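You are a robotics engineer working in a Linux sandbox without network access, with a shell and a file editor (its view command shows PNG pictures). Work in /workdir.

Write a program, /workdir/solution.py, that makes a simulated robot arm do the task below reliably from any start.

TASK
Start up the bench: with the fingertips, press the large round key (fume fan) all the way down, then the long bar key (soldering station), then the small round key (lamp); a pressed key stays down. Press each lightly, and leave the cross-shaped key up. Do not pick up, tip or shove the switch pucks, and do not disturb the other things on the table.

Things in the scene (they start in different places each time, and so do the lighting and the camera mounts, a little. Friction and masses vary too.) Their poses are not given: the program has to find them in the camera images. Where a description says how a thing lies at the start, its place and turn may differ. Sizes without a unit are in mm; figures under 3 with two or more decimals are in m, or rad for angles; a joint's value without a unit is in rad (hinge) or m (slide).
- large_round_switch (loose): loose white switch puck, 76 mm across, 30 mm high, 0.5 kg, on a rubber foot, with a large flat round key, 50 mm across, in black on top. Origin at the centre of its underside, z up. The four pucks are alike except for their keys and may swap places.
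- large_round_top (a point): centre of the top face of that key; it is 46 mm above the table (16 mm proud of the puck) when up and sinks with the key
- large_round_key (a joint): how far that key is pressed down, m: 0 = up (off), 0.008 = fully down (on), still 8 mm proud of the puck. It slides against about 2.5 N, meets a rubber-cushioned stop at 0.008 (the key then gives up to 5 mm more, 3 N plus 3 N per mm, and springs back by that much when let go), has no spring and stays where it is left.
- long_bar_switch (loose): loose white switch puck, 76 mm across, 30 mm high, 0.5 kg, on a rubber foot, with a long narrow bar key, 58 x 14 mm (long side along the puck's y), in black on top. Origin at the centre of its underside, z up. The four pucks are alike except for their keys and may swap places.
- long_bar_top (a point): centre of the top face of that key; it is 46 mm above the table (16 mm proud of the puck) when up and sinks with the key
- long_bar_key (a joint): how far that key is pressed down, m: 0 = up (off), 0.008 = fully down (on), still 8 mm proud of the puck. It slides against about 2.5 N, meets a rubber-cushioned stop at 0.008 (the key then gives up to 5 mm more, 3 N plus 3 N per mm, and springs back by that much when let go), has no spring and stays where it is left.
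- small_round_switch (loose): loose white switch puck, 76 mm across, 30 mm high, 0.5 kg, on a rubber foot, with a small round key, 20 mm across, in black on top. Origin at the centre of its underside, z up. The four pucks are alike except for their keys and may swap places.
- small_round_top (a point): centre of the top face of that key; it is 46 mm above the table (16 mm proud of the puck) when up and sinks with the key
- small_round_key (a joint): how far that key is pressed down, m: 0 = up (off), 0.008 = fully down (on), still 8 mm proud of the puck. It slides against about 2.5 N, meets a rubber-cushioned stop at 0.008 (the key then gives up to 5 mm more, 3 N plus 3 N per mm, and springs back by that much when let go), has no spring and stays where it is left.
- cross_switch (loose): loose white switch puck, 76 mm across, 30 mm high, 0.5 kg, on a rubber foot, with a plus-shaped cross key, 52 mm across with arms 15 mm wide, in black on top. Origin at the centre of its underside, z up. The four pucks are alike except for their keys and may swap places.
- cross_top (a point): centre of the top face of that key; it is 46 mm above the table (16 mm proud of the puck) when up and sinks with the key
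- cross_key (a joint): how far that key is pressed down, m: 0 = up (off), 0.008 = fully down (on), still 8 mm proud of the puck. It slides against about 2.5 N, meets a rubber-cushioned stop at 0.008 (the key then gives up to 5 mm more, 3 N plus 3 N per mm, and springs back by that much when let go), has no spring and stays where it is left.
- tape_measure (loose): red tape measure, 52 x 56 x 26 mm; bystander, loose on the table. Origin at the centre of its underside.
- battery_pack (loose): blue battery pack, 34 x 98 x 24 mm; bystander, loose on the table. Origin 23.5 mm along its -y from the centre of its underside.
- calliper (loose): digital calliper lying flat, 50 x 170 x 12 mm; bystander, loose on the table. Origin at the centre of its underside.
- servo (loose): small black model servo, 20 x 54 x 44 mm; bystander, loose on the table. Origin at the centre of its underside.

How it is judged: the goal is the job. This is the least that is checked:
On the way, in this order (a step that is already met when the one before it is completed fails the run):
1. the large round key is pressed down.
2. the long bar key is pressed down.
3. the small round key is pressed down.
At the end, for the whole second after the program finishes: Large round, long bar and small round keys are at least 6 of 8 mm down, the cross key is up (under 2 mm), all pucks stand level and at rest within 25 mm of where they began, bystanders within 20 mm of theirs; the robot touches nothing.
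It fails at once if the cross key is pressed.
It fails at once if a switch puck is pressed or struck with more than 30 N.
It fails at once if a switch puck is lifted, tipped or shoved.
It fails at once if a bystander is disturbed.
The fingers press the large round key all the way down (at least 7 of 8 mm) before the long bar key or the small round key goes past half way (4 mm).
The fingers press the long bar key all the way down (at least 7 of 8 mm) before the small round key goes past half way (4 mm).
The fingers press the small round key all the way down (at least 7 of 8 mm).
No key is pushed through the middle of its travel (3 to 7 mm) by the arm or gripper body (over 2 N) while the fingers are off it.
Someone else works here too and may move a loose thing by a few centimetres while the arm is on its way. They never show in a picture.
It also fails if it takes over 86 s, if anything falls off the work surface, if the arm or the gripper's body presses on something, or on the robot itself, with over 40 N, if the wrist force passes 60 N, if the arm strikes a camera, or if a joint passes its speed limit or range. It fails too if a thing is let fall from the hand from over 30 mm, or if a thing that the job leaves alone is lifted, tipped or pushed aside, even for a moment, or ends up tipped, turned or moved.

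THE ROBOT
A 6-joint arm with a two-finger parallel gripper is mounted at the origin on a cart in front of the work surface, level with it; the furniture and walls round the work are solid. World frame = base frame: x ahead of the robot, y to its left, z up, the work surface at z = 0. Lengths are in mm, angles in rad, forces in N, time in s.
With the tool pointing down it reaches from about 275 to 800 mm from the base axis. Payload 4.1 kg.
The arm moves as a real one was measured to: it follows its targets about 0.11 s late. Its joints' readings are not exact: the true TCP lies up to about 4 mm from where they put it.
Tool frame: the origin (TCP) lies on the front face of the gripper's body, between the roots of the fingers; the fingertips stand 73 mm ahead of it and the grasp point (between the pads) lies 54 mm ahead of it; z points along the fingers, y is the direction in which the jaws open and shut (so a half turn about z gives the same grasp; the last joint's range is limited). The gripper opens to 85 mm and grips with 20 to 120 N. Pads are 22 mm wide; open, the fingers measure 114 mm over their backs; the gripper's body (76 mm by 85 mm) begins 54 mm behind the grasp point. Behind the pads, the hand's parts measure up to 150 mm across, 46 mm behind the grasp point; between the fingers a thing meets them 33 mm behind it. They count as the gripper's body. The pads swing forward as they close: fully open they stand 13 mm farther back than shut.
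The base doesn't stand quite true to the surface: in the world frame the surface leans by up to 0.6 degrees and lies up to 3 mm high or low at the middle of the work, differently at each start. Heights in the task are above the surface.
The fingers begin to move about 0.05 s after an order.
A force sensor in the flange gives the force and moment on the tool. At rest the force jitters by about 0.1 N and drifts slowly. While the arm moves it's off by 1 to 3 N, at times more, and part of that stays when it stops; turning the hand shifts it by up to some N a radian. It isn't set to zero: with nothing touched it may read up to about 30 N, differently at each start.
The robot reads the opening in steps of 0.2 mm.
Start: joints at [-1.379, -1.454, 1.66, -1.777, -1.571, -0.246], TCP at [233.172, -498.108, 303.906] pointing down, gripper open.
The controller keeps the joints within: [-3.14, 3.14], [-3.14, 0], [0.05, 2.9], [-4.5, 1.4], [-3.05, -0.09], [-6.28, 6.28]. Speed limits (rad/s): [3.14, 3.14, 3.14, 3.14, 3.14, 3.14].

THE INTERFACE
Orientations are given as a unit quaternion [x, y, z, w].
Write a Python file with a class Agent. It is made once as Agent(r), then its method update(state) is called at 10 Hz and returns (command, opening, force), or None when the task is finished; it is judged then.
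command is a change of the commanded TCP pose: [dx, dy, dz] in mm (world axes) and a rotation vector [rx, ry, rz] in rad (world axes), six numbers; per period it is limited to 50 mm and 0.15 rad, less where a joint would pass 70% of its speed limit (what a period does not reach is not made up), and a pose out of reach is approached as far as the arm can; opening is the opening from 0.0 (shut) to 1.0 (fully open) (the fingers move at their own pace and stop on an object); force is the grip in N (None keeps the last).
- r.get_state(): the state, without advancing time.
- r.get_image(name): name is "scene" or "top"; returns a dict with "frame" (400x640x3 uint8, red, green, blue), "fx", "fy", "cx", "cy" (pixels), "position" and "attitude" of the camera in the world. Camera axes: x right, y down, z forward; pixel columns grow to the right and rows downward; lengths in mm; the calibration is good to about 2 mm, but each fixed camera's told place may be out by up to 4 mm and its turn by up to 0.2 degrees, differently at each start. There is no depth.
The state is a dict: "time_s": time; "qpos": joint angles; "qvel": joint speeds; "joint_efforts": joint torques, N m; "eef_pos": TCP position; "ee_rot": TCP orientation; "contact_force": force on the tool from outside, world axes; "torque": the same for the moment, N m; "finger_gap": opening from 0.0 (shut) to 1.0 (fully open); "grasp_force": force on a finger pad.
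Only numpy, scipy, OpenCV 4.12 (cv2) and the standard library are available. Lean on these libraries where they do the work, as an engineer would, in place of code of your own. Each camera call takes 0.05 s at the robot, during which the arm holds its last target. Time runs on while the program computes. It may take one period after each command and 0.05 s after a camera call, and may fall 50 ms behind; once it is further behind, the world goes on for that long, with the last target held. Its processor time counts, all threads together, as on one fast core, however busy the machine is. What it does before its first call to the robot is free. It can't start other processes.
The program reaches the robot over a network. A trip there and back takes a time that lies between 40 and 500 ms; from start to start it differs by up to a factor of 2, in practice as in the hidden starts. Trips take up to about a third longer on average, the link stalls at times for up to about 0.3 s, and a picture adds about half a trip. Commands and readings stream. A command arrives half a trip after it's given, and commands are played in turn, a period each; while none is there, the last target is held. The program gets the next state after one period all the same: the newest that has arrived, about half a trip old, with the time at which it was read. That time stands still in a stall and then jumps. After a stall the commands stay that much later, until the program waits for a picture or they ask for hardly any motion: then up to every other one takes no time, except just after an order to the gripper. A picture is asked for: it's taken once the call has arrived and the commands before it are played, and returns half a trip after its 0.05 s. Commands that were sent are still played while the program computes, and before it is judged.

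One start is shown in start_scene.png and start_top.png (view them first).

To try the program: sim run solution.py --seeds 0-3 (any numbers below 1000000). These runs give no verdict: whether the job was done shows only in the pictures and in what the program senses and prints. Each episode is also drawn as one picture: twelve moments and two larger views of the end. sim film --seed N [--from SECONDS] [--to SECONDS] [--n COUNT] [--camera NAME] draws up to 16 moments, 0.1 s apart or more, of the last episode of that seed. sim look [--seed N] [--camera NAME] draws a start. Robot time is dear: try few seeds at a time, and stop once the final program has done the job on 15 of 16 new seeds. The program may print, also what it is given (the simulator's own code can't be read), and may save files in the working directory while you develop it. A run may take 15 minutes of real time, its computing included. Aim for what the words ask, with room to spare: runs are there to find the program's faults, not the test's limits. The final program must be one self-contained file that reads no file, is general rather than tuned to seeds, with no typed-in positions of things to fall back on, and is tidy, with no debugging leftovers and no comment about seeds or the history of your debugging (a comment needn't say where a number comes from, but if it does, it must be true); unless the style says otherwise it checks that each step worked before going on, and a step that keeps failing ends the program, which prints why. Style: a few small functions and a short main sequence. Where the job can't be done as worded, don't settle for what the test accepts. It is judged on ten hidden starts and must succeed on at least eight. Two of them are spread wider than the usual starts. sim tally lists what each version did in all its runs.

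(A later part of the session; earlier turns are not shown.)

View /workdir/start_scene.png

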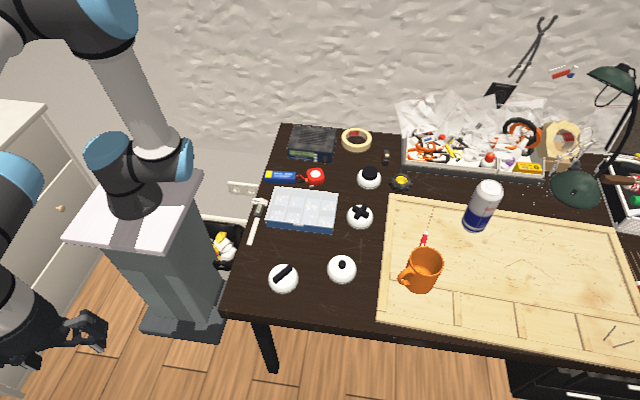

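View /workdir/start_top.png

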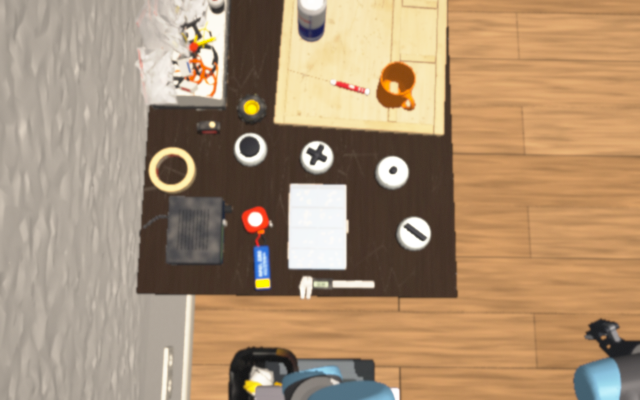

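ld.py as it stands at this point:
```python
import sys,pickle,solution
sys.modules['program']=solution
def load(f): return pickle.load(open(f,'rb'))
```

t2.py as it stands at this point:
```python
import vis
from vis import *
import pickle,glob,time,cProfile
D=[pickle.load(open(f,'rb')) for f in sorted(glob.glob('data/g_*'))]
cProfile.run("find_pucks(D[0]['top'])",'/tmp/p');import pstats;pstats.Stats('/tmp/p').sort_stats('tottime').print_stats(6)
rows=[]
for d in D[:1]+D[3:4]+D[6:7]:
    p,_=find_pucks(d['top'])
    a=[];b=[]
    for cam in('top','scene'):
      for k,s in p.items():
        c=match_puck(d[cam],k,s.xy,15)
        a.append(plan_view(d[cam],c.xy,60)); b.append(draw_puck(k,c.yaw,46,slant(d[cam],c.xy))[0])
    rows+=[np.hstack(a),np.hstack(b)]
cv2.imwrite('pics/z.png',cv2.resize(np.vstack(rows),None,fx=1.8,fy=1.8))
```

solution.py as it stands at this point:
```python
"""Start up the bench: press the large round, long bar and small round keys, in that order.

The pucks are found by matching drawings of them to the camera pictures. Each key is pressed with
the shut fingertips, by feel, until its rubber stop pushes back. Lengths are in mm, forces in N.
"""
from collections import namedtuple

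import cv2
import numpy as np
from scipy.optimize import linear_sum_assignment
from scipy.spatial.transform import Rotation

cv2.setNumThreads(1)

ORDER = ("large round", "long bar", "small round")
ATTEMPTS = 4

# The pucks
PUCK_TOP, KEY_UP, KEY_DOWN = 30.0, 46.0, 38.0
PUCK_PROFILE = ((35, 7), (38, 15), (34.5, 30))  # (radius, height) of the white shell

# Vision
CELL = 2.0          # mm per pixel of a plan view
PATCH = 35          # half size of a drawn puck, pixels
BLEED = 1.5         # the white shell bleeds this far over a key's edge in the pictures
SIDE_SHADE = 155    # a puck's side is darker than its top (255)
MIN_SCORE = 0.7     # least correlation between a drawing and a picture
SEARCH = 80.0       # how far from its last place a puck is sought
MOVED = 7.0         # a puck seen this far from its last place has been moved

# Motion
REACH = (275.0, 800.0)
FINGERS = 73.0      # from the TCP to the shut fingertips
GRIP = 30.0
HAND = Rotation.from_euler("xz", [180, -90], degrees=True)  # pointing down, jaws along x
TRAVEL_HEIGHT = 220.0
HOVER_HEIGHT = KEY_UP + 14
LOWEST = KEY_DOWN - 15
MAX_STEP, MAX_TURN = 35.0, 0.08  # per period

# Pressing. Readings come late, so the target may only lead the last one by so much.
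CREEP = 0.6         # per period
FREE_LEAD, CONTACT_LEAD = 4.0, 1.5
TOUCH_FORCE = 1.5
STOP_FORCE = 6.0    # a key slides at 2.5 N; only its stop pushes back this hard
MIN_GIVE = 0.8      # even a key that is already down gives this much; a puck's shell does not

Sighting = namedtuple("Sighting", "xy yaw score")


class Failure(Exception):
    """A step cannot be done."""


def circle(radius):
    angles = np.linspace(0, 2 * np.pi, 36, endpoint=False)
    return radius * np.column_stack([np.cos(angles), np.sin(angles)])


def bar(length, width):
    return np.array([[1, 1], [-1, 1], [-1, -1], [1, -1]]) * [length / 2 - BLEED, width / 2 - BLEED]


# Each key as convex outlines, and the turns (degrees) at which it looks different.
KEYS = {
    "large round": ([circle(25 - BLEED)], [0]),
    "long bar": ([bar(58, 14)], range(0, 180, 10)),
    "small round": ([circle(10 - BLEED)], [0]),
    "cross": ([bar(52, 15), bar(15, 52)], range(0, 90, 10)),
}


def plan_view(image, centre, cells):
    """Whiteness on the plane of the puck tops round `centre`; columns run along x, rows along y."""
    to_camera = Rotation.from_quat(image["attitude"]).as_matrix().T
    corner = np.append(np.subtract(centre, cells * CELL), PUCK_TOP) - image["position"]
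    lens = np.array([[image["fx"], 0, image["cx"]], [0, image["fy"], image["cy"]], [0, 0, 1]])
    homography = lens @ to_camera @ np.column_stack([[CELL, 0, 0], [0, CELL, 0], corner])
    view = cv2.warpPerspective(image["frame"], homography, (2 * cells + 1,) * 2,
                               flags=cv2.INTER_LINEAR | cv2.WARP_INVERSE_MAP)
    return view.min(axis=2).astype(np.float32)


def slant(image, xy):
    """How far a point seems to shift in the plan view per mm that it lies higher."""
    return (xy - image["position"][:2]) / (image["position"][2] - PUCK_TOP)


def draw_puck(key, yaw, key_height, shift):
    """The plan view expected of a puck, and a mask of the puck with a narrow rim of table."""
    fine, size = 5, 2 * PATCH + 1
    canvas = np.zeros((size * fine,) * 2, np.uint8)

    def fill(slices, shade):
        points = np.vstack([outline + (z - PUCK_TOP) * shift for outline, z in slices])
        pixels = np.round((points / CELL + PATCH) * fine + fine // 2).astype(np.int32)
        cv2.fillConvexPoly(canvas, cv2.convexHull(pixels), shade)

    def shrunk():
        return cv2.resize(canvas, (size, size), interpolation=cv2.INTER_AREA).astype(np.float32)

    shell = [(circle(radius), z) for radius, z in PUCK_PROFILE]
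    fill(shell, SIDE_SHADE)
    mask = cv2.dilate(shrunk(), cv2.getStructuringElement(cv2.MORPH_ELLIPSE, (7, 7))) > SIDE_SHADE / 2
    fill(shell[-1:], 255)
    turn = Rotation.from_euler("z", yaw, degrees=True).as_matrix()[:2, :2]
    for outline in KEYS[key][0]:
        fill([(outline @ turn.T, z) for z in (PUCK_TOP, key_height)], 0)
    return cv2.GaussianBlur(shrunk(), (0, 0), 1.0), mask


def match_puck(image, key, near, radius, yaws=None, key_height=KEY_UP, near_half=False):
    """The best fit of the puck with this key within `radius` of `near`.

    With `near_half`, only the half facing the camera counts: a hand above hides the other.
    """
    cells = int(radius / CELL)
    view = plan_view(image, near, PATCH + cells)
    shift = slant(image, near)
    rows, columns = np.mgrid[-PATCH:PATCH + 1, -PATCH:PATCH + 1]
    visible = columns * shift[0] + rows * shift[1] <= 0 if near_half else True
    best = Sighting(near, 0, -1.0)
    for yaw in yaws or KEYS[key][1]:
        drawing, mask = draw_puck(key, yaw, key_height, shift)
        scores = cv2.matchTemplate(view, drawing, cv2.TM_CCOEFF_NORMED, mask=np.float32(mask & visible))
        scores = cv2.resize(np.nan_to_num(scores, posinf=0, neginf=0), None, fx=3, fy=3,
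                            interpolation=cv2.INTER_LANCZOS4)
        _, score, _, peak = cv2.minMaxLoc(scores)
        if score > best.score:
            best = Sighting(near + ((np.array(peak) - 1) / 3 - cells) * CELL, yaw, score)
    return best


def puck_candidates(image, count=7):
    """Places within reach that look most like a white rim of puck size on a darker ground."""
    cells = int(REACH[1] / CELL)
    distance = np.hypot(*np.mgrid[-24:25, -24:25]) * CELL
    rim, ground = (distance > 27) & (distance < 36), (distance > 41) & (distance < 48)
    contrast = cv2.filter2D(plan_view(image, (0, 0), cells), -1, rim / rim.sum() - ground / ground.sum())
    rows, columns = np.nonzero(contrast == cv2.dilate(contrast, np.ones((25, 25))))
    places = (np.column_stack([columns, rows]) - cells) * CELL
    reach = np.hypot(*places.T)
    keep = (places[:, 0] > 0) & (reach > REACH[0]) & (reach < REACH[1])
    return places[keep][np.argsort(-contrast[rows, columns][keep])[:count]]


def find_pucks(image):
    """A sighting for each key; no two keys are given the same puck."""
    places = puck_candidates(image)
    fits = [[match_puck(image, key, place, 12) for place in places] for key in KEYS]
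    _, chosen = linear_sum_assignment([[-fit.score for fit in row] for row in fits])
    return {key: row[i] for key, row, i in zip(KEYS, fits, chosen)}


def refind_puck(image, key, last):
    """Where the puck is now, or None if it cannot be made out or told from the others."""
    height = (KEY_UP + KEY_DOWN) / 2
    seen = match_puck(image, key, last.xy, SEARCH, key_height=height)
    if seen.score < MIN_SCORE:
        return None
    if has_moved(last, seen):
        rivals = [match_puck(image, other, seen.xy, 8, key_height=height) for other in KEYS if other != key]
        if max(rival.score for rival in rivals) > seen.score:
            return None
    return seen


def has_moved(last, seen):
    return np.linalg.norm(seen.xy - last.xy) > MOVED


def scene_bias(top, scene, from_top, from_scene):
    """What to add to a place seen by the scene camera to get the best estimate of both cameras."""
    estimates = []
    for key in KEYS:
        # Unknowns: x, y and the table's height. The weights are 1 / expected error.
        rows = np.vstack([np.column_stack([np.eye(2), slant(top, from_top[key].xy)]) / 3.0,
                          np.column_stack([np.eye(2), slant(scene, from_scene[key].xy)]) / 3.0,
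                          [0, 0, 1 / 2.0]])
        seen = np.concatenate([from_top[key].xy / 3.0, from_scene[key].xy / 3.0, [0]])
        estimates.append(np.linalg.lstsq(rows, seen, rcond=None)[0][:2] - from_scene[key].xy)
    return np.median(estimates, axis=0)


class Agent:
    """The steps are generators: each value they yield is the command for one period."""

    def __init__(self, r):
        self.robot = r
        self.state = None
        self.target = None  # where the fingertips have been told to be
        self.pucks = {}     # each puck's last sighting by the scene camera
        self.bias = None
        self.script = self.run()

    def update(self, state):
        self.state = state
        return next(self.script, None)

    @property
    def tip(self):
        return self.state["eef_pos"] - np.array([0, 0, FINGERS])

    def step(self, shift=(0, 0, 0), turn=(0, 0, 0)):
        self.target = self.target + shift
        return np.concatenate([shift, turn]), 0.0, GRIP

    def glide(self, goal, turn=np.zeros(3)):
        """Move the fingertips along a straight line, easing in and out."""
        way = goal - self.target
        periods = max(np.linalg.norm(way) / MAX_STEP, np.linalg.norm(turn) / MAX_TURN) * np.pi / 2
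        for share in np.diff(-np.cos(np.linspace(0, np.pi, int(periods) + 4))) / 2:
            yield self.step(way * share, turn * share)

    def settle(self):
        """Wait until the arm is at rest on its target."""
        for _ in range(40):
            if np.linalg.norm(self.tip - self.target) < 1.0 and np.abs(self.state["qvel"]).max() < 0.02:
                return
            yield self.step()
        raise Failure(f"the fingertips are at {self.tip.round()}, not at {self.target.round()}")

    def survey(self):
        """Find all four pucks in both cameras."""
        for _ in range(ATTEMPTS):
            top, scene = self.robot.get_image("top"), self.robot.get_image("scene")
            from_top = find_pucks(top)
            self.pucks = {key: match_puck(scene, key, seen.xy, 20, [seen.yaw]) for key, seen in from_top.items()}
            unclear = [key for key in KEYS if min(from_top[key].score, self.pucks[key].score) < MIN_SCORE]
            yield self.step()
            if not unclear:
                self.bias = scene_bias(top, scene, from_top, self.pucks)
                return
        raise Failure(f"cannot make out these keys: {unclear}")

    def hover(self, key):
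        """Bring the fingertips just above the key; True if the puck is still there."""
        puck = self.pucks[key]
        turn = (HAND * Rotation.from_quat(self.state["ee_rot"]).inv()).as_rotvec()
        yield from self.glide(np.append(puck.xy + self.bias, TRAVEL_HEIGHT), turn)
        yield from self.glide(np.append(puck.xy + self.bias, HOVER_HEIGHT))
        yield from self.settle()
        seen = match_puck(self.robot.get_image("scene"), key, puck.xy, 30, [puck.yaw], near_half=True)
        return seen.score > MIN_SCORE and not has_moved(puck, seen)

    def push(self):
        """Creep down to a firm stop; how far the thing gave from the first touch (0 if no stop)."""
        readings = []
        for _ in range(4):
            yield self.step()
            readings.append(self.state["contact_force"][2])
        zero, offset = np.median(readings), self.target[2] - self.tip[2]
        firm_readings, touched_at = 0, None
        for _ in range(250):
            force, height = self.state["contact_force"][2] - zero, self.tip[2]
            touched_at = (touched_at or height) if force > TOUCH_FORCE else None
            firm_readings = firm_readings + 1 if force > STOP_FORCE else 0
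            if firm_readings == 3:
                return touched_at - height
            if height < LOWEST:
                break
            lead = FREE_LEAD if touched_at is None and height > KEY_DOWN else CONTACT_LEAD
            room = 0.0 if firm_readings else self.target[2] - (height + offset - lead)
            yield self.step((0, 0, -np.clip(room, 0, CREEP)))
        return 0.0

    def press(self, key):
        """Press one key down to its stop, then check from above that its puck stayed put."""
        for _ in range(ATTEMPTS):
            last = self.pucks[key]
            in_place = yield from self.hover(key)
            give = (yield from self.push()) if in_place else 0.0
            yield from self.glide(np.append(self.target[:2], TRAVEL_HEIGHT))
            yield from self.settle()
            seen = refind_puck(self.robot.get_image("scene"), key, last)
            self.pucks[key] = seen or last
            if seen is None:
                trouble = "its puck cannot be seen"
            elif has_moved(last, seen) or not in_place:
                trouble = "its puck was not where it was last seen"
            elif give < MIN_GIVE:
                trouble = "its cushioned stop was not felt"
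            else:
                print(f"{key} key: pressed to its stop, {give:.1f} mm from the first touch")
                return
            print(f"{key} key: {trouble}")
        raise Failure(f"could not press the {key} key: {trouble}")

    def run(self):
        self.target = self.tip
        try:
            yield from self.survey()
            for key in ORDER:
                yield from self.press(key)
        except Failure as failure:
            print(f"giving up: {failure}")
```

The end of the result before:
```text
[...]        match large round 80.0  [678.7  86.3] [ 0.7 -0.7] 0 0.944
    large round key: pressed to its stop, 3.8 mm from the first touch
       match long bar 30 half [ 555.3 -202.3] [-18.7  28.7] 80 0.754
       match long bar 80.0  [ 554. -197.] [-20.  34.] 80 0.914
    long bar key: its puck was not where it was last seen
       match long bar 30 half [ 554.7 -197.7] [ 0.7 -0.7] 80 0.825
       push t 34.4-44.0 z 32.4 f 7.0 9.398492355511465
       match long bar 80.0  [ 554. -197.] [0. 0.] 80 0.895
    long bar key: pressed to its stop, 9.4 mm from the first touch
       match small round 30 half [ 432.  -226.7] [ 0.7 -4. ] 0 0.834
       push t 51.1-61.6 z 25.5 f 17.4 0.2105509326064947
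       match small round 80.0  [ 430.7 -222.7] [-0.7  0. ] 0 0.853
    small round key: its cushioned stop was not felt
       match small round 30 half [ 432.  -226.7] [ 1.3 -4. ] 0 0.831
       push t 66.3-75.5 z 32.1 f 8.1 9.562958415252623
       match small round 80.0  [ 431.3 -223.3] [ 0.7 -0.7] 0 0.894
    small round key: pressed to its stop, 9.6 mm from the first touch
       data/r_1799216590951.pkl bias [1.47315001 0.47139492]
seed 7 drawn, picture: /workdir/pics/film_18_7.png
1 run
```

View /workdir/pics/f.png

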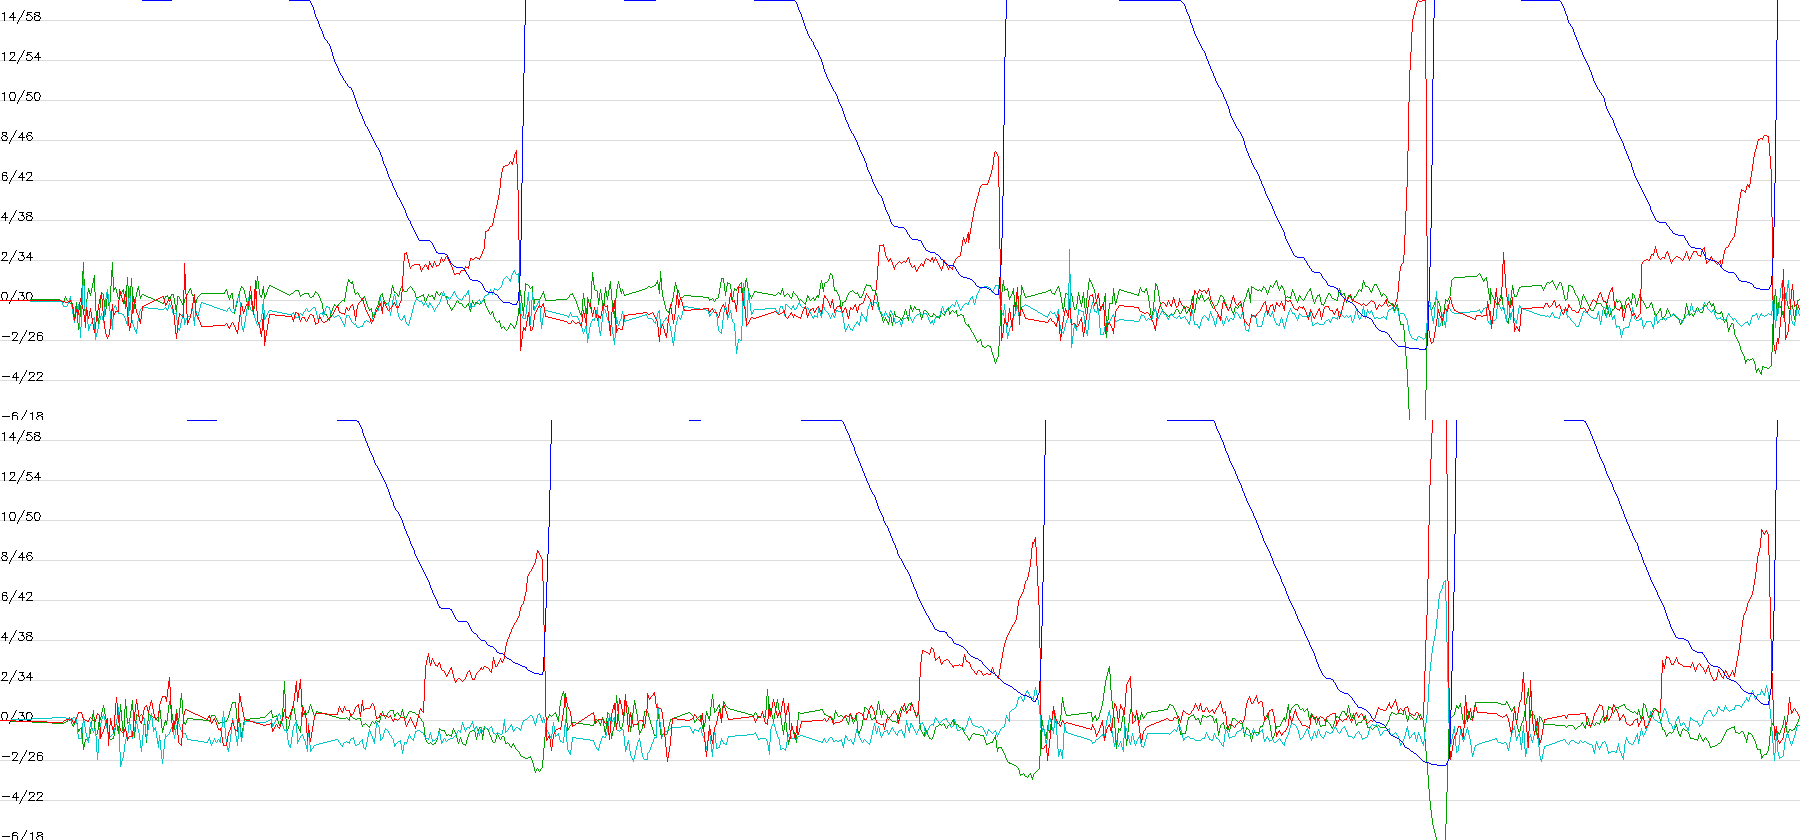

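```bash
cd /workdir; cat > t5.py <<'E'
import ld,glob,numpy as np,solution as S,cv2
np.set_printoptions(precision=2,suppress=True,linewidth=170)
R=[ld.load(f)[1] for f in sorted(glob.glob('data/r_*'))]
pv=S.plan_view
def clip(fr):
    def f(im,c,n):
        v=pv(im,c,n); lo,hi=np.percentile(v,[35,99]); return np.clip(v,lo,lo+fr*(hi-lo))
    return f
for name,f,side in (('plain',pv,155),('plain200',pv,200),('log',lambda *a:np.log(pv(*a)+10),200),('clip.5',clip(.5),235),('clip.6',clip(.6),215),('min170',lambda *a:np.minimum(pv(*a),170),230)):
    S.plan_view=f;S.SIDE_SHADE=side; o={True:[],False:[]}
    for ims in R:
        p={k:S.match_puck(ims[1][2],k,s.xy,20,[s.yaw]) for k,s in ims[-1][4].items()}
        for t,n,im,tg,pk in ims[2:]:
            k=min(p,key=lambda k:np.linalg.norm(p[k].xy-tg[:2]))
            if np.linalg.norm(p[k].xy-tg[:2])>10: continue
            h=tg[2]<100
            s=S.match_puck(im,k,p[k].xy,30,[p[k].yaw],46 if h else 42,h); o[h].append((np.linalg.norm(s.xy-p[k].xy),s.score))
    for h in o: a=np.array(o[h]);print(name,h,len(a),np.sort(a[:,0])[-5:],np.sort(a[:,1])[:5],a.mean(0))
E
python3 t5.py
```

```text
plain True 34 [2.67 2.75 3.33 4.22 4.22] [0.83 0.83 0.83 0.9  0.91] [1.51 0.92]
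plain False 32 [0.94 0.94 1.33 1.33 1.49] [0.87 0.88 0.88 0.89 0.89] [0.62 0.93]
plain200 True 34 [2.67 2.67 2.75 2.75 3.33] [0.83 0.83 0.84 0.89 0.91] [1.2  0.93]
plain200 False 32 [1.49 1.49 1.49 1.49 1.49] [0.84 0.86 0.88 0.89 0.89] [0.59 0.93]
log True 34 [2.67 3.33 3.33 3.33 3.33] [0.91 0.92 0.92 0.92 0.93] [1.41 0.95]
log False 32 [0.67 0.94 0.94 1.33 1.49] [0.79 0.89 0.91 0.92 0.92] [0.56 0.94]
Traceback (most recent call last):
  File "/workdir/t5.py", line 12, in <module>
    p={k:S.match_puck(ims[1][2],k,s.xy,20,[s.yaw]) for k,s in ims[-1][4].items()}
         ~~~~~~~~~~~~^^^^^^^^^^^^^^^^^^^^^^^^^^^^^
  File "/workdir/solution.py", line 125, in match_puck
    scores = cv2.matchTemplate(view, drawing, cv2.TM_CCOEFF_NORMED, mask=np.float32(mask & visible))
cv2.error: OpenCV(4.12.0) /io/opencv/modules/imgproc/src/templmatch.cpp:1168: error: (-215:Assertion failed) (depth == CV_8U || depth == CV_32F) && type == _templ.type() && _img.dims() <= 2 in function 'matchTemplate'
```

```bash
cd /workdir; sed -i 's/return np.clip(v,lo,lo+fr\*(hi-lo))/return np.float32(np.clip(v,lo,lo+fr*(hi-lo)))/; s/((.plain.,pv,155),(.plain200.,pv,200),/(("sqrt",lambda *a:np.sqrt(pv(*a)),200),/' t5.py; python3 t5.py
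```

```text
sqrt True 34 [2.67 2.67 2.75 2.75 2.83] [0.89 0.89 0.89 0.93 0.93] [1.18 0.95]
sqrt False 32 [0.94 0.94 0.94 1.33 1.49] [0.82 0.9  0.9  0.91 0.91] [0.51 0.94]
log True 34 [2.67 3.33 3.33 3.33 3.33] [0.91 0.92 0.92 0.92 0.93] [1.41 0.95]
log False 32 [0.67 0.94 0.94 1.33 1.49] [0.79 0.89 0.91 0.92 0.92] [0.56 0.94]
clip.5 True 34 [1.33 1.33 1.89 2.   2.  ] [0.95 0.95 0.95 0.95 0.95] [0.84 0.97]
clip.5 False 32 [0.94 0.94 0.94 0.94 1.33] [0.79 0.89 0.92 0.92 0.93] [0.49 0.95]
clip.6 True 34 [2.   2.11 2.11 2.11 2.67] [0.92 0.92 0.92 0.95 0.95] [0.91 0.96]
clip.6 False 32 [0.94 0.94 0.94 1.33 1.33] [0.82 0.9  0.92 0.93 0.94] [0.53 0.95]
min170 True 34 [1.89 2.   2.   2.   2.67] [0.91 0.92 0.93 0.94 0.95] [1.   0.96]
min170 False 32 [1.33 1.49 1.49 1.49 1.49] [0.81 0.89 0.92 0.92 0.93] [0.57 0.95]
```

```bash
cd /workdir; sed -i 's/    return view.min(axis=2).astype(np.float32)/    return np.sqrt(view.min(axis=2).astype(np.float32))  # the root plays down shadows on the shells/; s/^SIDE_SHADE = 155/SIDE_SHADE = 200/' solution.py
cat > t6.py <<'E'
import ld,glob
from solution import *
np.set_printoptions(precision=2,suppress=True,linewidth=170)
for f in sorted(glob.glob('data/g_*')):
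    d=ld.load(f);p=find_pucks(d['top']);c=puck_candidates(d['top'])
    print([int(np.argmin(np.linalg.norm(c-s.xy,axis=1))) for s in p.values()],*[np.sort([match_puck(d['top'],k,x,12).score for x in c])[::-1][:2] for k in KEYS],np.array([match_puck(d['scene'],k,s.xy,20,[s.yaw]).score for k,s in p.items()]))
E
python3 t6.py; sim run solution.py --seeds 100-107
```

```text
[3, 2, 0, 1] [0.94 0.77] [0.95 0.81] [0.96 0.8 ] [0.96 0.78] [0.83 0.93 0.95 0.9 ]
[3, 2, 0, 1] [0.95 0.73] [0.97 0.85] [0.98 0.83] [0.96 0.82] [0.93 0.97 0.97 0.96]
[1, 3, 0, 2] [0.97 0.73] [0.96 0.82] [0.98 0.79] [0.97 0.8 ] [0.97 0.97 0.99 0.96]
[3, 1, 0, 2] [0.98 0.76] [0.98 0.82] [0.98 0.82] [0.97 0.79] [0.96 0.96 0.96 0.95]
[1, 3, 0, 2] [0.98 0.77] [0.98 0.83] [0.98 0.84] [0.97 0.82] [0.96 0.98 0.98 0.97]
[2, 3, 0, 1] [0.97 0.77] [0.98 0.83] [0.98 0.82] [0.97 0.83] [0.96 0.97 0.98 0.97]
[3, 2, 0, 1] [0.98 0.77] [0.98 0.83] [0.99 0.83] [0.98 0.82] [0.97 0.98 0.97 0.98]
[2, 1, 0, 3] [0.97 0.77] [0.96 0.83] [0.98 0.83] [0.97 0.82] [0.97 0.97 0.98 0.96]
seed 100: ran (46.83 s, 0.94 s of it while the program computed)
  peaks (forces smoothed over 0.04 s; joint_speed as a share of its limit): {'wrist_N': 10.27, 'joint_speed': 0.29}
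  printed:
    large round key: pressed to its stop, 9.0 mm from the first touch
    long bar key: pressed to its stop, 9.4 mm from the first touch
    small round key: pressed to its stop, 3.1 mm from the first touch
seed 101: ran (57.63 s, 1.45 s of it while the program computed)
  peaks (forces smoothed over 0.04 s; joint_speed as a share of its limit): {'wrist_N': 8.62, 'joint_speed': 0.29}
  printed:
    large round key: pressed to its stop, 9.4 mm from the first touch
    long bar key: pressed to its stop, 9.2 mm from the first touch
    small round key: pressed to its stop, 9.4 mm from the first touch
seed 102: ran (52.52 s, 1.11 s of it while the program computed)
  peaks (forces smoothed over 0.04 s; joint_speed as a share of its limit): {'wrist_N': 9.74, 'joint_speed': 0.27}
  printed:
    large round key: pressed to its stop, 9.5 mm from the first touch
    long bar key: pressed to its stop, 4.2 mm from the first touch
    small round key: pressed to its stop, 8.6 mm from the first touch
seed 103: ran (55.28 s, 1.07 s of it while the program computed)
  peaks (forces smoothed over 0.04 s; joint_speed as a share of its limit): {'wrist_N': 9.57, 'joint_speed': 0.3}
  printed:
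    large round key: pressed to its stop, 3.5 mm from the first touch
    long bar key: pressed to its stop, 3.7 mm from the first touch
    small round key: pressed to its stop, 9.5 mm from the first touch
seed 104: ran (45.98 s, 1.34 s of it while the program computed)
  peaks (forces smoothed over 0.04 s; joint_speed as a share of its limit): {'wrist_N': 9.37, 'joint_speed': 0.28}
  printed:
    large round key: pressed to its stop, 3.2 mm from the first touch
    long bar key: pressed to its stop, 9.2 mm from the first touch
    small round key: pressed to its stop, 9.3 mm from the first touch
seed 105: ran (54.96 s, 1.39 s of it while the program computed)
  peaks (forces smoothed over 0.04 s; joint_speed as a share of its limit): {'wrist_N': 9.3, 'joint_speed': 0.28}
  printed:
    large round key: pressed to its stop, 9.1 mm from the first touch
    long bar key: pressed to its stop, 9.4 mm from the first touch
    small round key: pressed to its stop, 9.0 mm from the first touch
seed 106: ran (55.59 s, 2.12 s of it while the program computed)
  peaks (forces smoothed over 0.04 s; joint_speed as a share of its limit): {'wrist_N': 8.78, 'joint_speed': 0.27}
  printed:
    large round key: pressed to its stop, 2.6 mm from the first touch
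    long bar key: pressed to its stop, 9.3 mm from the first touch
    small round key: pressed to its stop, 9.0 mm from the first touch
seed 107: ran (46.63 s, 1.84 s of it while the program computed)
  peaks (forces smoothed over 0.04 s; joint_speed as a share of its limit): {'wrist_N': 9.21, 'joint_speed': 0.28}
  printed:
    large round key: pressed to its stop, 9.0 mm from the first touch
    long bar key: pressed to its stop, 3.9 mm from the first touch
    small round key: pressed to its stop, 5.1 mm from the first touch
seed 100 drawn, picture: /workdir/pics/film_26_100.png
seed 101 drawn, picture: /workdir/pics/film_26_101.png
seed 102 drawn, picture: /workdir/pics/film_26_102.png
seed 103 drawn, picture: /workdir/pics/film_26_103.png
seed 104 drawn, picture: /workdir/pics/film_26_104.png
seed 105 drawn, picture: /workdir/pics/film_26_105.png
seed 106 drawn, picture: /workdir/pics/film_26_106.png
seed 107 drawn, picture: /workdir/pics/film_26_107.png
8 run
```

```bash
cd /workdir; python3 - <<'E'
s=open('solution.py').read()
s=s.replace("TOUCH_FORCE = 1.5\n","TOUCH_FORCE, RELEASE_FORCE = 1.5, 0.6\n")
s=s.replace('''            touched_at = (touched_at or height) if force > TOUCH_FORCE else None
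''','''            if force < RELEASE_FORCE:
                touched_at = None
            elif force > TOUCH_FORCE and touched_at is None:
                touched_at = height
''')
open('solution.py','w').write(s)
E
python3 - <<'E'
import ld,glob,cv2,numpy as np
o=[]
for f in sorted(glob.glob('data/r_*'))[:8]:
    L,ims=ld.load(f); a,b=ims[1][2]['frame'],ims[-1][2]['frame']
    g=lambda x:cv2.cvtColor(x,cv2.COLOR_RGB2GRAY)[110:330,210:420]
    o.append(cv2.resize(np.dstack([g(a),g(a),g(b)]),None,fx=2,fy=2))
cv2.imwrite('pics/z.png',np.vstack([np.hstack(o[:4]),np.hstack(o[4:])]))
E
```

View /workdir/pics/z.png

```bash
cd /workdir; sim run solution.py --seeds 200-207
```

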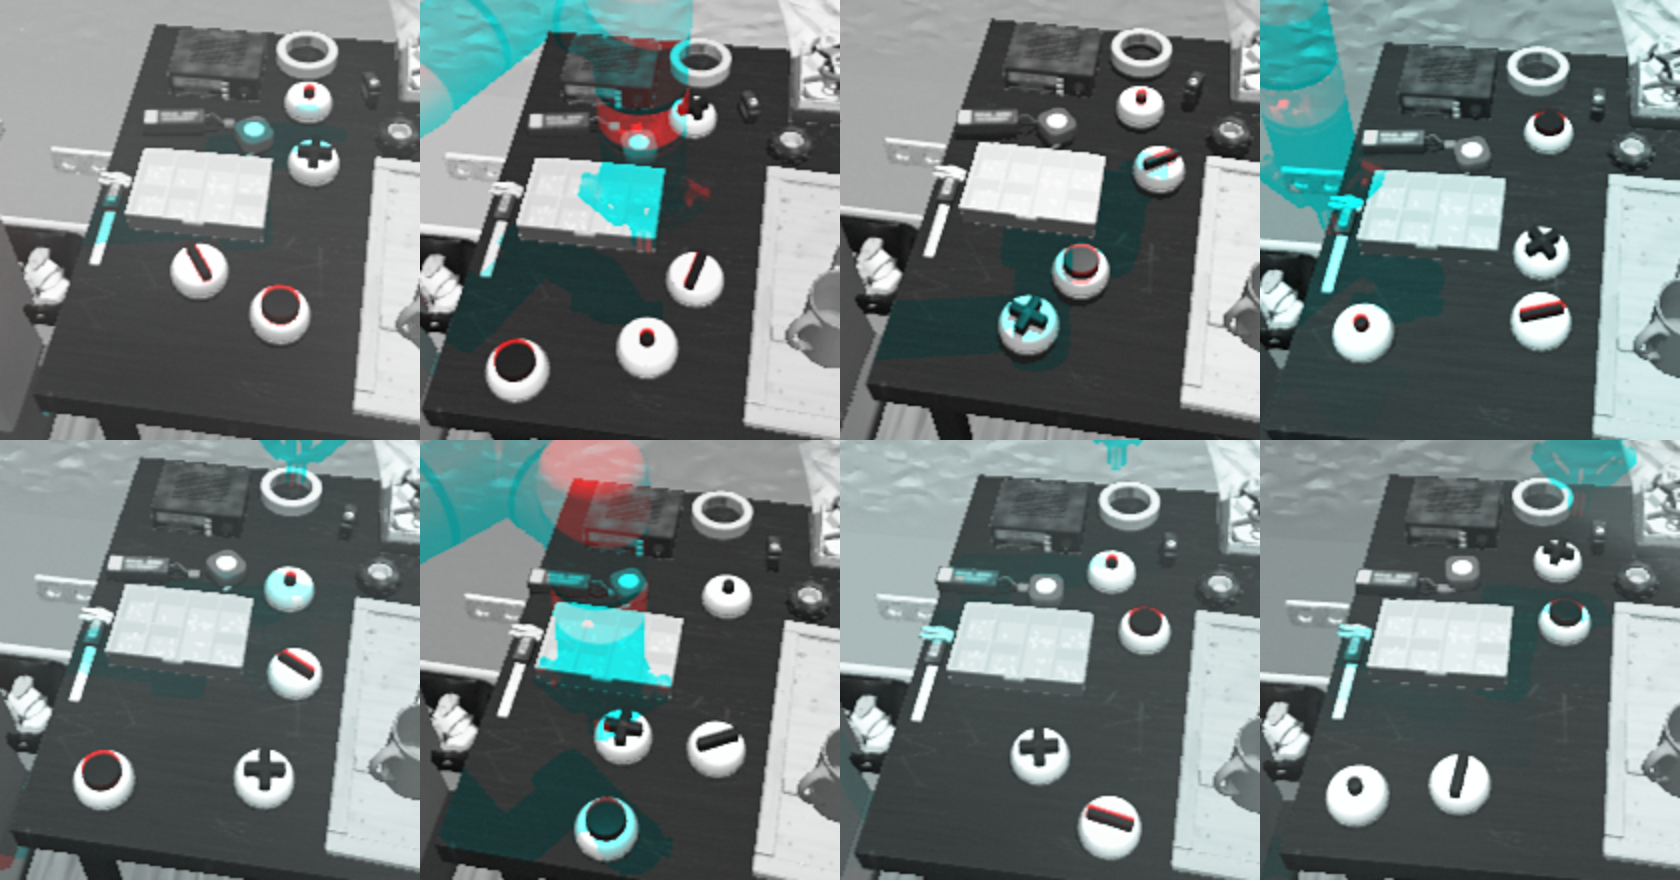

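```text
seed 200: ran (53.63 s, 1.54 s of it while the program computed)
  peaks (forces smoothed over 0.04 s; joint_speed as a share of its limit): {'wrist_N': 9.14, 'joint_speed': 0.29}
  printed:
    large round key: pressed to its stop, 9.6 mm from the first touch
    long bar key: pressed to its stop, 9.3 mm from the first touch
    small round key: pressed to its stop, 8.2 mm from the first touch
seed 201: ran (54.63 s, 1.12 s of it while the program computed)
  peaks (forces smoothed over 0.04 s; joint_speed as a share of its limit): {'wrist_N': 9.31, 'joint_speed': 0.29}
  printed:
    large round key: pressed to its stop, 9.6 mm from the first touch
    long bar key: pressed to its stop, 9.7 mm from the first touch
    small round key: pressed to its stop, 9.3 mm from the first touch
seed 202: ran (46.79 s, 1.73 s of it while the program computed)
  peaks (forces smoothed over 0.04 s; joint_speed as a share of its limit): {'wrist_N': 9.13, 'joint_speed': 0.29}
  printed:
    large round key: pressed to its stop, 9.1 mm from the first touch
    long bar key: pressed to its stop, 9.2 mm from the first touch
    small round key: pressed to its stop, 9.6 mm from the first touch
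seed 203: ran (49.53 s, 1.68 s of it while the program computed)
  peaks (forces smoothed over 0.04 s; joint_speed as a share of its limit): {'wrist_N': 8.72, 'joint_speed': 0.27}
  printed:
    large round key: pressed to its stop, 8.9 mm from the first touch
    long bar key: pressed to its stop, 9.7 mm from the first touch
    small round key: pressed to its stop, 9.1 mm from the first touch
seed 204: ran (51.02 s, 1.44 s of it while the program computed)
  peaks (forces smoothed over 0.04 s; joint_speed as a share of its limit): {'wrist_N': 9.18, 'joint_speed': 0.29}
  printed:
    large round key: pressed to its stop, 9.5 mm from the first touch
    long bar key: pressed to its stop, 9.5 mm from the first touch
    small round key: pressed to its stop, 9.4 mm from the first touch
seed 205: ran (53.78 s, 1.57 s of it while the program computed)
  peaks (forces smoothed over 0.04 s; joint_speed as a share of its limit): {'wrist_N': 9.66, 'joint_speed': 0.28}
  printed:
    large round key: pressed to its stop, 9.2 mm from the first touch
    long bar key: pressed to its stop, 9.6 mm from the first touch
    small round key: pressed to its stop, 9.0 mm from the first touch
seed 206: ran (48.07 s, 1.76 s of it while the program computed)
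  peaks (forces smoothed over 0.04 s; joint_speed as a share of its limit): {'wrist_N': 8.99, 'joint_speed': 0.3}
  printed:
    large round key: pressed to its stop, 9.6 mm from the first touch
    long bar key: pressed to its stop, 9.4 mm from the first touch
    small round key: pressed to its stop, 9.1 mm from the first touch
seed 207: ran (48.4 s, 1.58 s of it while the program computed)
  peaks (forces smoothed over 0.04 s; joint_speed as a share of its limit): {'wrist_N': 9.77, 'joint_speed': 0.3}
  printed:
    large round key: pressed to its stop, 9.7 mm from the first touch
    long bar key: pressed to its stop, 9.3 mm from the first touch
    small round key: pressed to its stop, 9.4 mm from the first touch
seed 200 drawn, picture: /workdir/pics/film_34_200.png
seed 201 drawn, picture: /workdir/pics/film_34_201.png
seed 202 drawn, picture: /workdir/pics/film_34_202.png
seed 203 drawn, picture: /workdir/pics/film_34_203.png
seed 204 drawn, picture: /workdir/pics/film_34_204.png
seed 205 drawn, picture: /workdir/pics/film_34_205.png
seed 206 drawn, picture: /workdir/pics/film_34_206.png
seed 207 drawn, picture: /workdir/pics/film_34_207.png
8 run
```

```bash
cd /workdir; sim run solution.py --seeds 208-215; sim tally; cat solution.py | sed -n 1,50p
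```

```text
seed 208: ran (52.78 s, 0.92 s of it while the program computed)
  peaks (forces smoothed over 0.04 s; joint_speed as a share of its limit): {'wrist_N': 9.28, 'joint_speed': 0.28}
  printed:
    large round key: pressed to its stop, 8.7 mm from the first touch
    long bar key: pressed to its stop, 9.4 mm from the first touch
    small round key: pressed to its stop, 9.4 mm from the first touch
seed 209: ran (46.51 s, 1.8 s of it while the program computed)
  peaks (forces smoothed over 0.04 s; joint_speed as a share of its limit): {'wrist_N': 9.7, 'joint_speed': 0.3}
  printed:
    large round key: pressed to its stop, 9.5 mm from the first touch
    long bar key: pressed to its stop, 9.7 mm from the first touch
    small round key: pressed to its stop, 9.4 mm from the first touch
seed 210: ran (56.54 s, 1.64 s of it while the program computed)
  peaks (forces smoothed over 0.04 s; joint_speed as a share of its limit): {'wrist_N': 9.5, 'joint_speed': 0.26}
  printed:
    large round key: pressed to its stop, 9.4 mm from the first touch
    long bar key: pressed to its stop, 9.3 mm from the first touch
    small round key: pressed to its stop, 9.3 mm from the first touch
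seed 211: ran (55.15 s, 1.57 s of it while the program computed)
  peaks (forces smoothed over 0.04 s; joint_speed as a share of its limit): {'wrist_N': 9.63, 'joint_speed': 0.28}
  printed:
    large round key: pressed to its stop, 9.4 mm from the first touch
    long bar key: pressed to its stop, 9.7 mm from the first touch
    small round key: pressed to its stop, 10.0 mm from the first touch
seed 212: ran (46.83 s, 1.68 s of it while the program computed)
  peaks (forces smoothed over 0.04 s; joint_speed as a share of its limit): {'wrist_N': 8.64, 'joint_speed': 0.28}
  printed:
    large round key: pressed to its stop, 9.2 mm from the first touch
    long bar key: pressed to its stop, 9.3 mm from the first touch
    small round key: pressed to its stop, 9.6 mm from the first touch
seed 213: ran (44.71 s, 1.68 s of it while the program computed)
  peaks (forces smoothed over 0.04 s; joint_speed as a share of its limit): {'wrist_N': 9.65, 'joint_speed': 0.3}
  printed:
    large round key: pressed to its stop, 9.5 mm from the first touch
    long bar key: pressed to its stop, 7.6 mm from the first touch
    small round key: pressed to its stop, 9.3 mm from the first touch
seed 214: ran (50.22 s, 2.38 s of it while the program computed)
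  peaks (forces smoothed over 0.04 s; joint_speed as a share of its limit): {'wrist_N': 9.33, 'joint_speed': 0.27}
  printed:
    large round key: pressed to its stop, 9.4 mm from the first touch
    long bar key: pressed to its stop, 9.5 mm from the first touch
    small round key: pressed to its stop, 9.7 mm from the first touch
seed 215: ran (49.03 s, 2.09 s of it while the program computed)
  peaks (forces smoothed over 0.04 s; joint_speed as a share of its limit): {'wrist_N': 9.13, 'joint_speed': 0.28}
  printed:
    large round key: pressed to its stop, 9.3 mm from the first touch
    long bar key: pressed to its stop, 9.7 mm from the first touch
    small round key: pressed to its stop, 9.5 mm from the first touch
seed 208 drawn, picture: /workdir/pics/film_42_208.png
seed 209 drawn, picture: /workdir/pics/film_42_209.png
seed 210 drawn, picture: /workdir/pics/film_42_210.png
seed 211 drawn, picture: /workdir/pics/film_42_211.png
seed 212 drawn, picture: /workdir/pics/film_42_212.png
seed 213 drawn, picture: /workdir/pics/film_42_213.png
seed 214 drawn, picture: /workdir/pics/film_42_214.png
seed 215 drawn, picture: /workdir/pics/film_42_215.png
8 run
version 1, grab.py: 8 runs, on seeds 0-7; peak wrist force 0 N, highest fall 0 mm, largest shift of a thing to be left alone 0 mm
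version 2, dev.py: 2 runs, on seeds 0-1; peak wrist force 9 N, highest fall 0 mm, largest shift of a thing to be left alone 0 mm
version 3, dev.py: 6 runs, on seeds 2-7; peak wrist force 10 N, highest fall 0 mm, largest shift of a thing to be left alone 0 mm
version 4, fault.py: 2 runs, on seeds 3,7; peak wrist force 29 N, highest fall 0 mm, largest shift of a thing to be left alone 0 mm
version 5, solution.py: 8 runs, on seeds 100-107; peak wrist force 10 N, highest fall 0 mm, largest shift of a thing to be left alone 0 mm
version 6, solution.py as it stands: 16 runs, on seeds 200-215; peak wrist force 10 N, highest fall 0 mm, largest shift of a thing to be left alone 0 mm
"""Start up the bench: press the large round, long bar and small round keys, in that order.

The pucks are found by matching drawings of them to the camera pictures. Each key is pressed with
the shut fingertips, by feel, until its rubber stop pushes back. Lengths are in mm, forces in N.
"""
from collections import namedtuple

import cv2
import numpy as np
from scipy.optimize import linear_sum_assignment
from scipy.spatial.transform import Rotation

cv2.setNumThreads(1)

ORDER = ("large round", "long bar", "small round")
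ATTEMPTS = 4

# The pucks
PUCK_TOP, KEY_UP, KEY_DOWN = 30.0, 46.0, 38.0
PUCK_PROFILE = ((35, 7), (38, 15), (34.5, 30))  # (radius, height) of the white shell

# Vision
CELL = 2.0          # mm per pixel of a plan view
PATCH = 35          # half size of a drawn puck, pixels
BLEED = 1.5         # the white shell bleeds this far over a key's edge in the pictures
SIDE_SHADE = 200    # a puck's side is darker than its top (255)
MIN_SCORE = 0.7     # least correlation between a drawing and a picture
SEARCH = 80.0       # how far from its last place a puck is sought
MOVED = 7.0         # a puck seen this far from its last place has been moved

# Motion
REACH = (275.0, 800.0)
FINGERS = 73.0      # from the TCP to the shut fingertips
GRIP = 30.0
HAND = Rotation.from_euler("xz", [180, -90], degrees=True)  # pointing down, jaws along x
TRAVEL_HEIGHT = 220.0
HOVER_HEIGHT = KEY_UP + 14
LOWEST = KEY_DOWN - 15
MAX_STEP, MAX_TURN = 35.0, 0.08  # per period

# Pressing. Readings come late, so the target may only lead the last one by so much.
CREEP = 0.6         # per period
FREE_LEAD, CONTACT_LEAD = 4.0, 1.5
TOUCH_FORCE, RELEASE_FORCE = 1.5, 0.6
STOP_FORCE = 6.0    # a key slides at 2.5 N; only its stop pushes back this hard
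MIN_GIVE = 0.8      # even a key that is already down gives this much; a puck's shell does not

Sighting = namedtuple("Sighting", "xy yaw score")
```

```bash
cd /workdir; python3 - <<'E'
import cv2,glob,numpy as np
o=[cv2.resize(cv2.imread(glob.glob('pics/film_*_%d.png'%s)[0])[790:1060,800:1020],None,fx=2,fy=2,interpolation=cv2.INTER_CUBIC) for s in range(200,216)]
cv2.imwrite('pics/z.png',np.vstack([np.hstack(o[i:i+4]) for i in range(0,16,4)]))
E
```

View /workdir/pics/z.png

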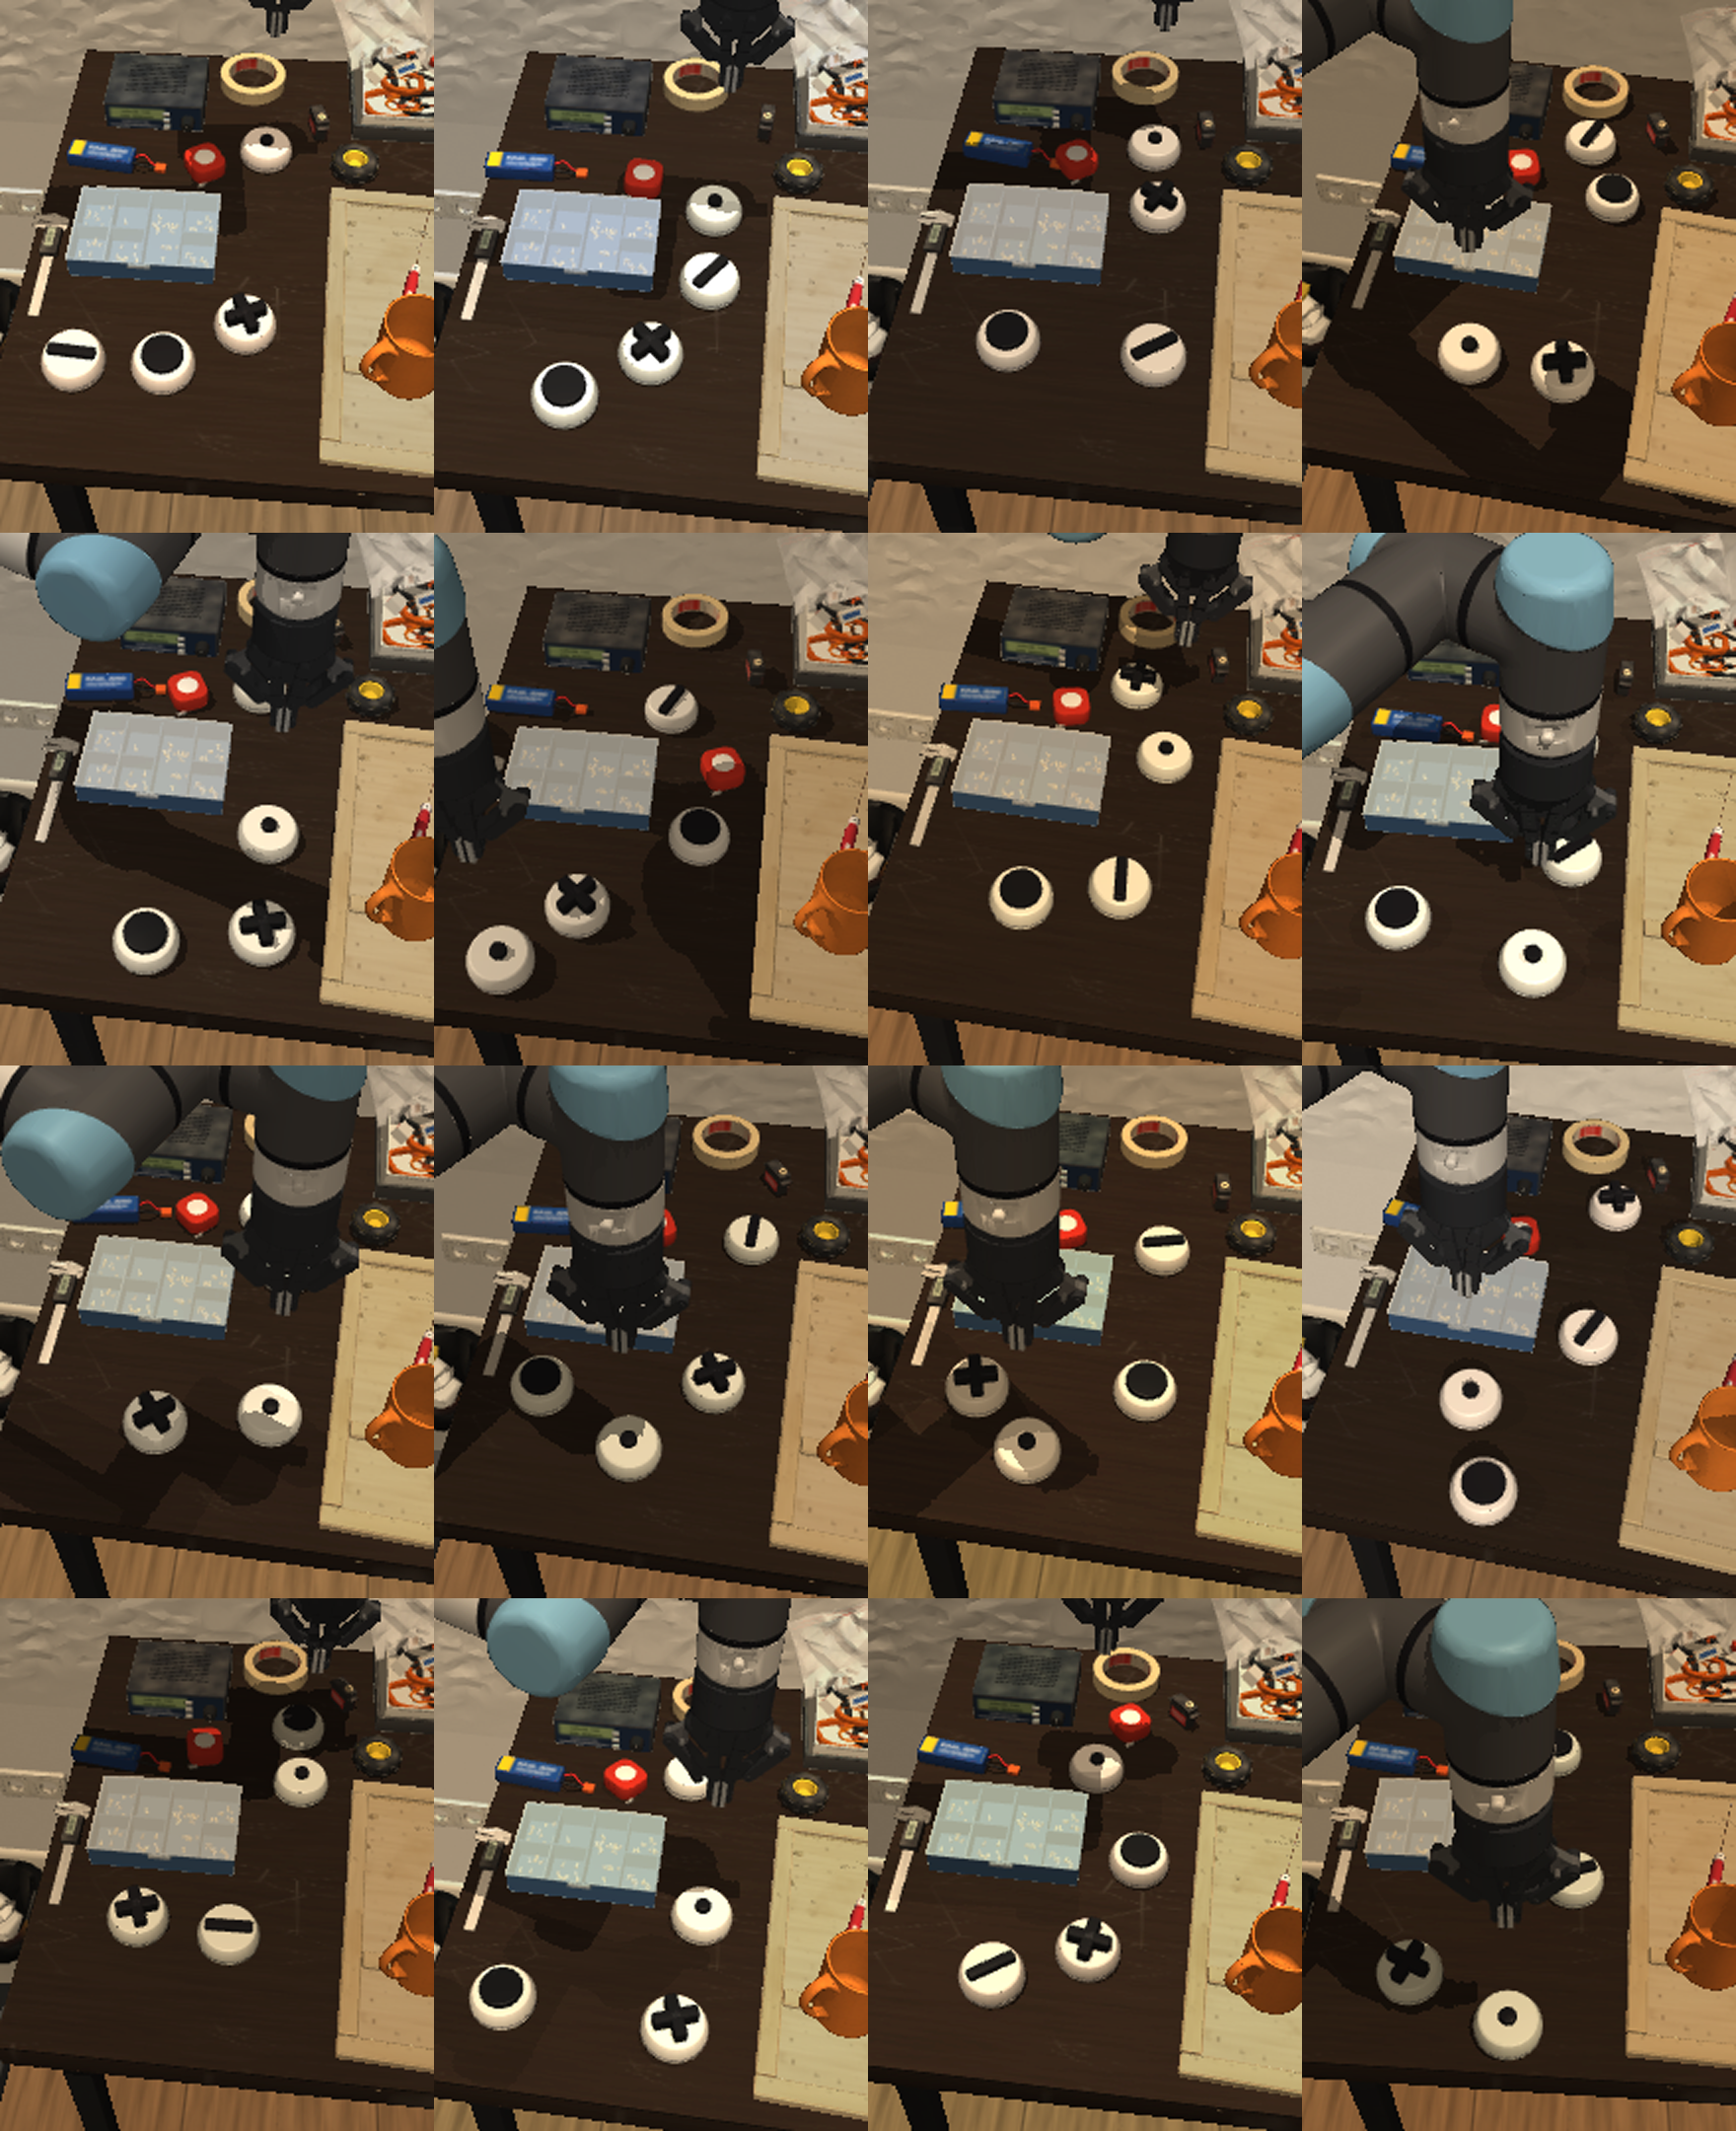

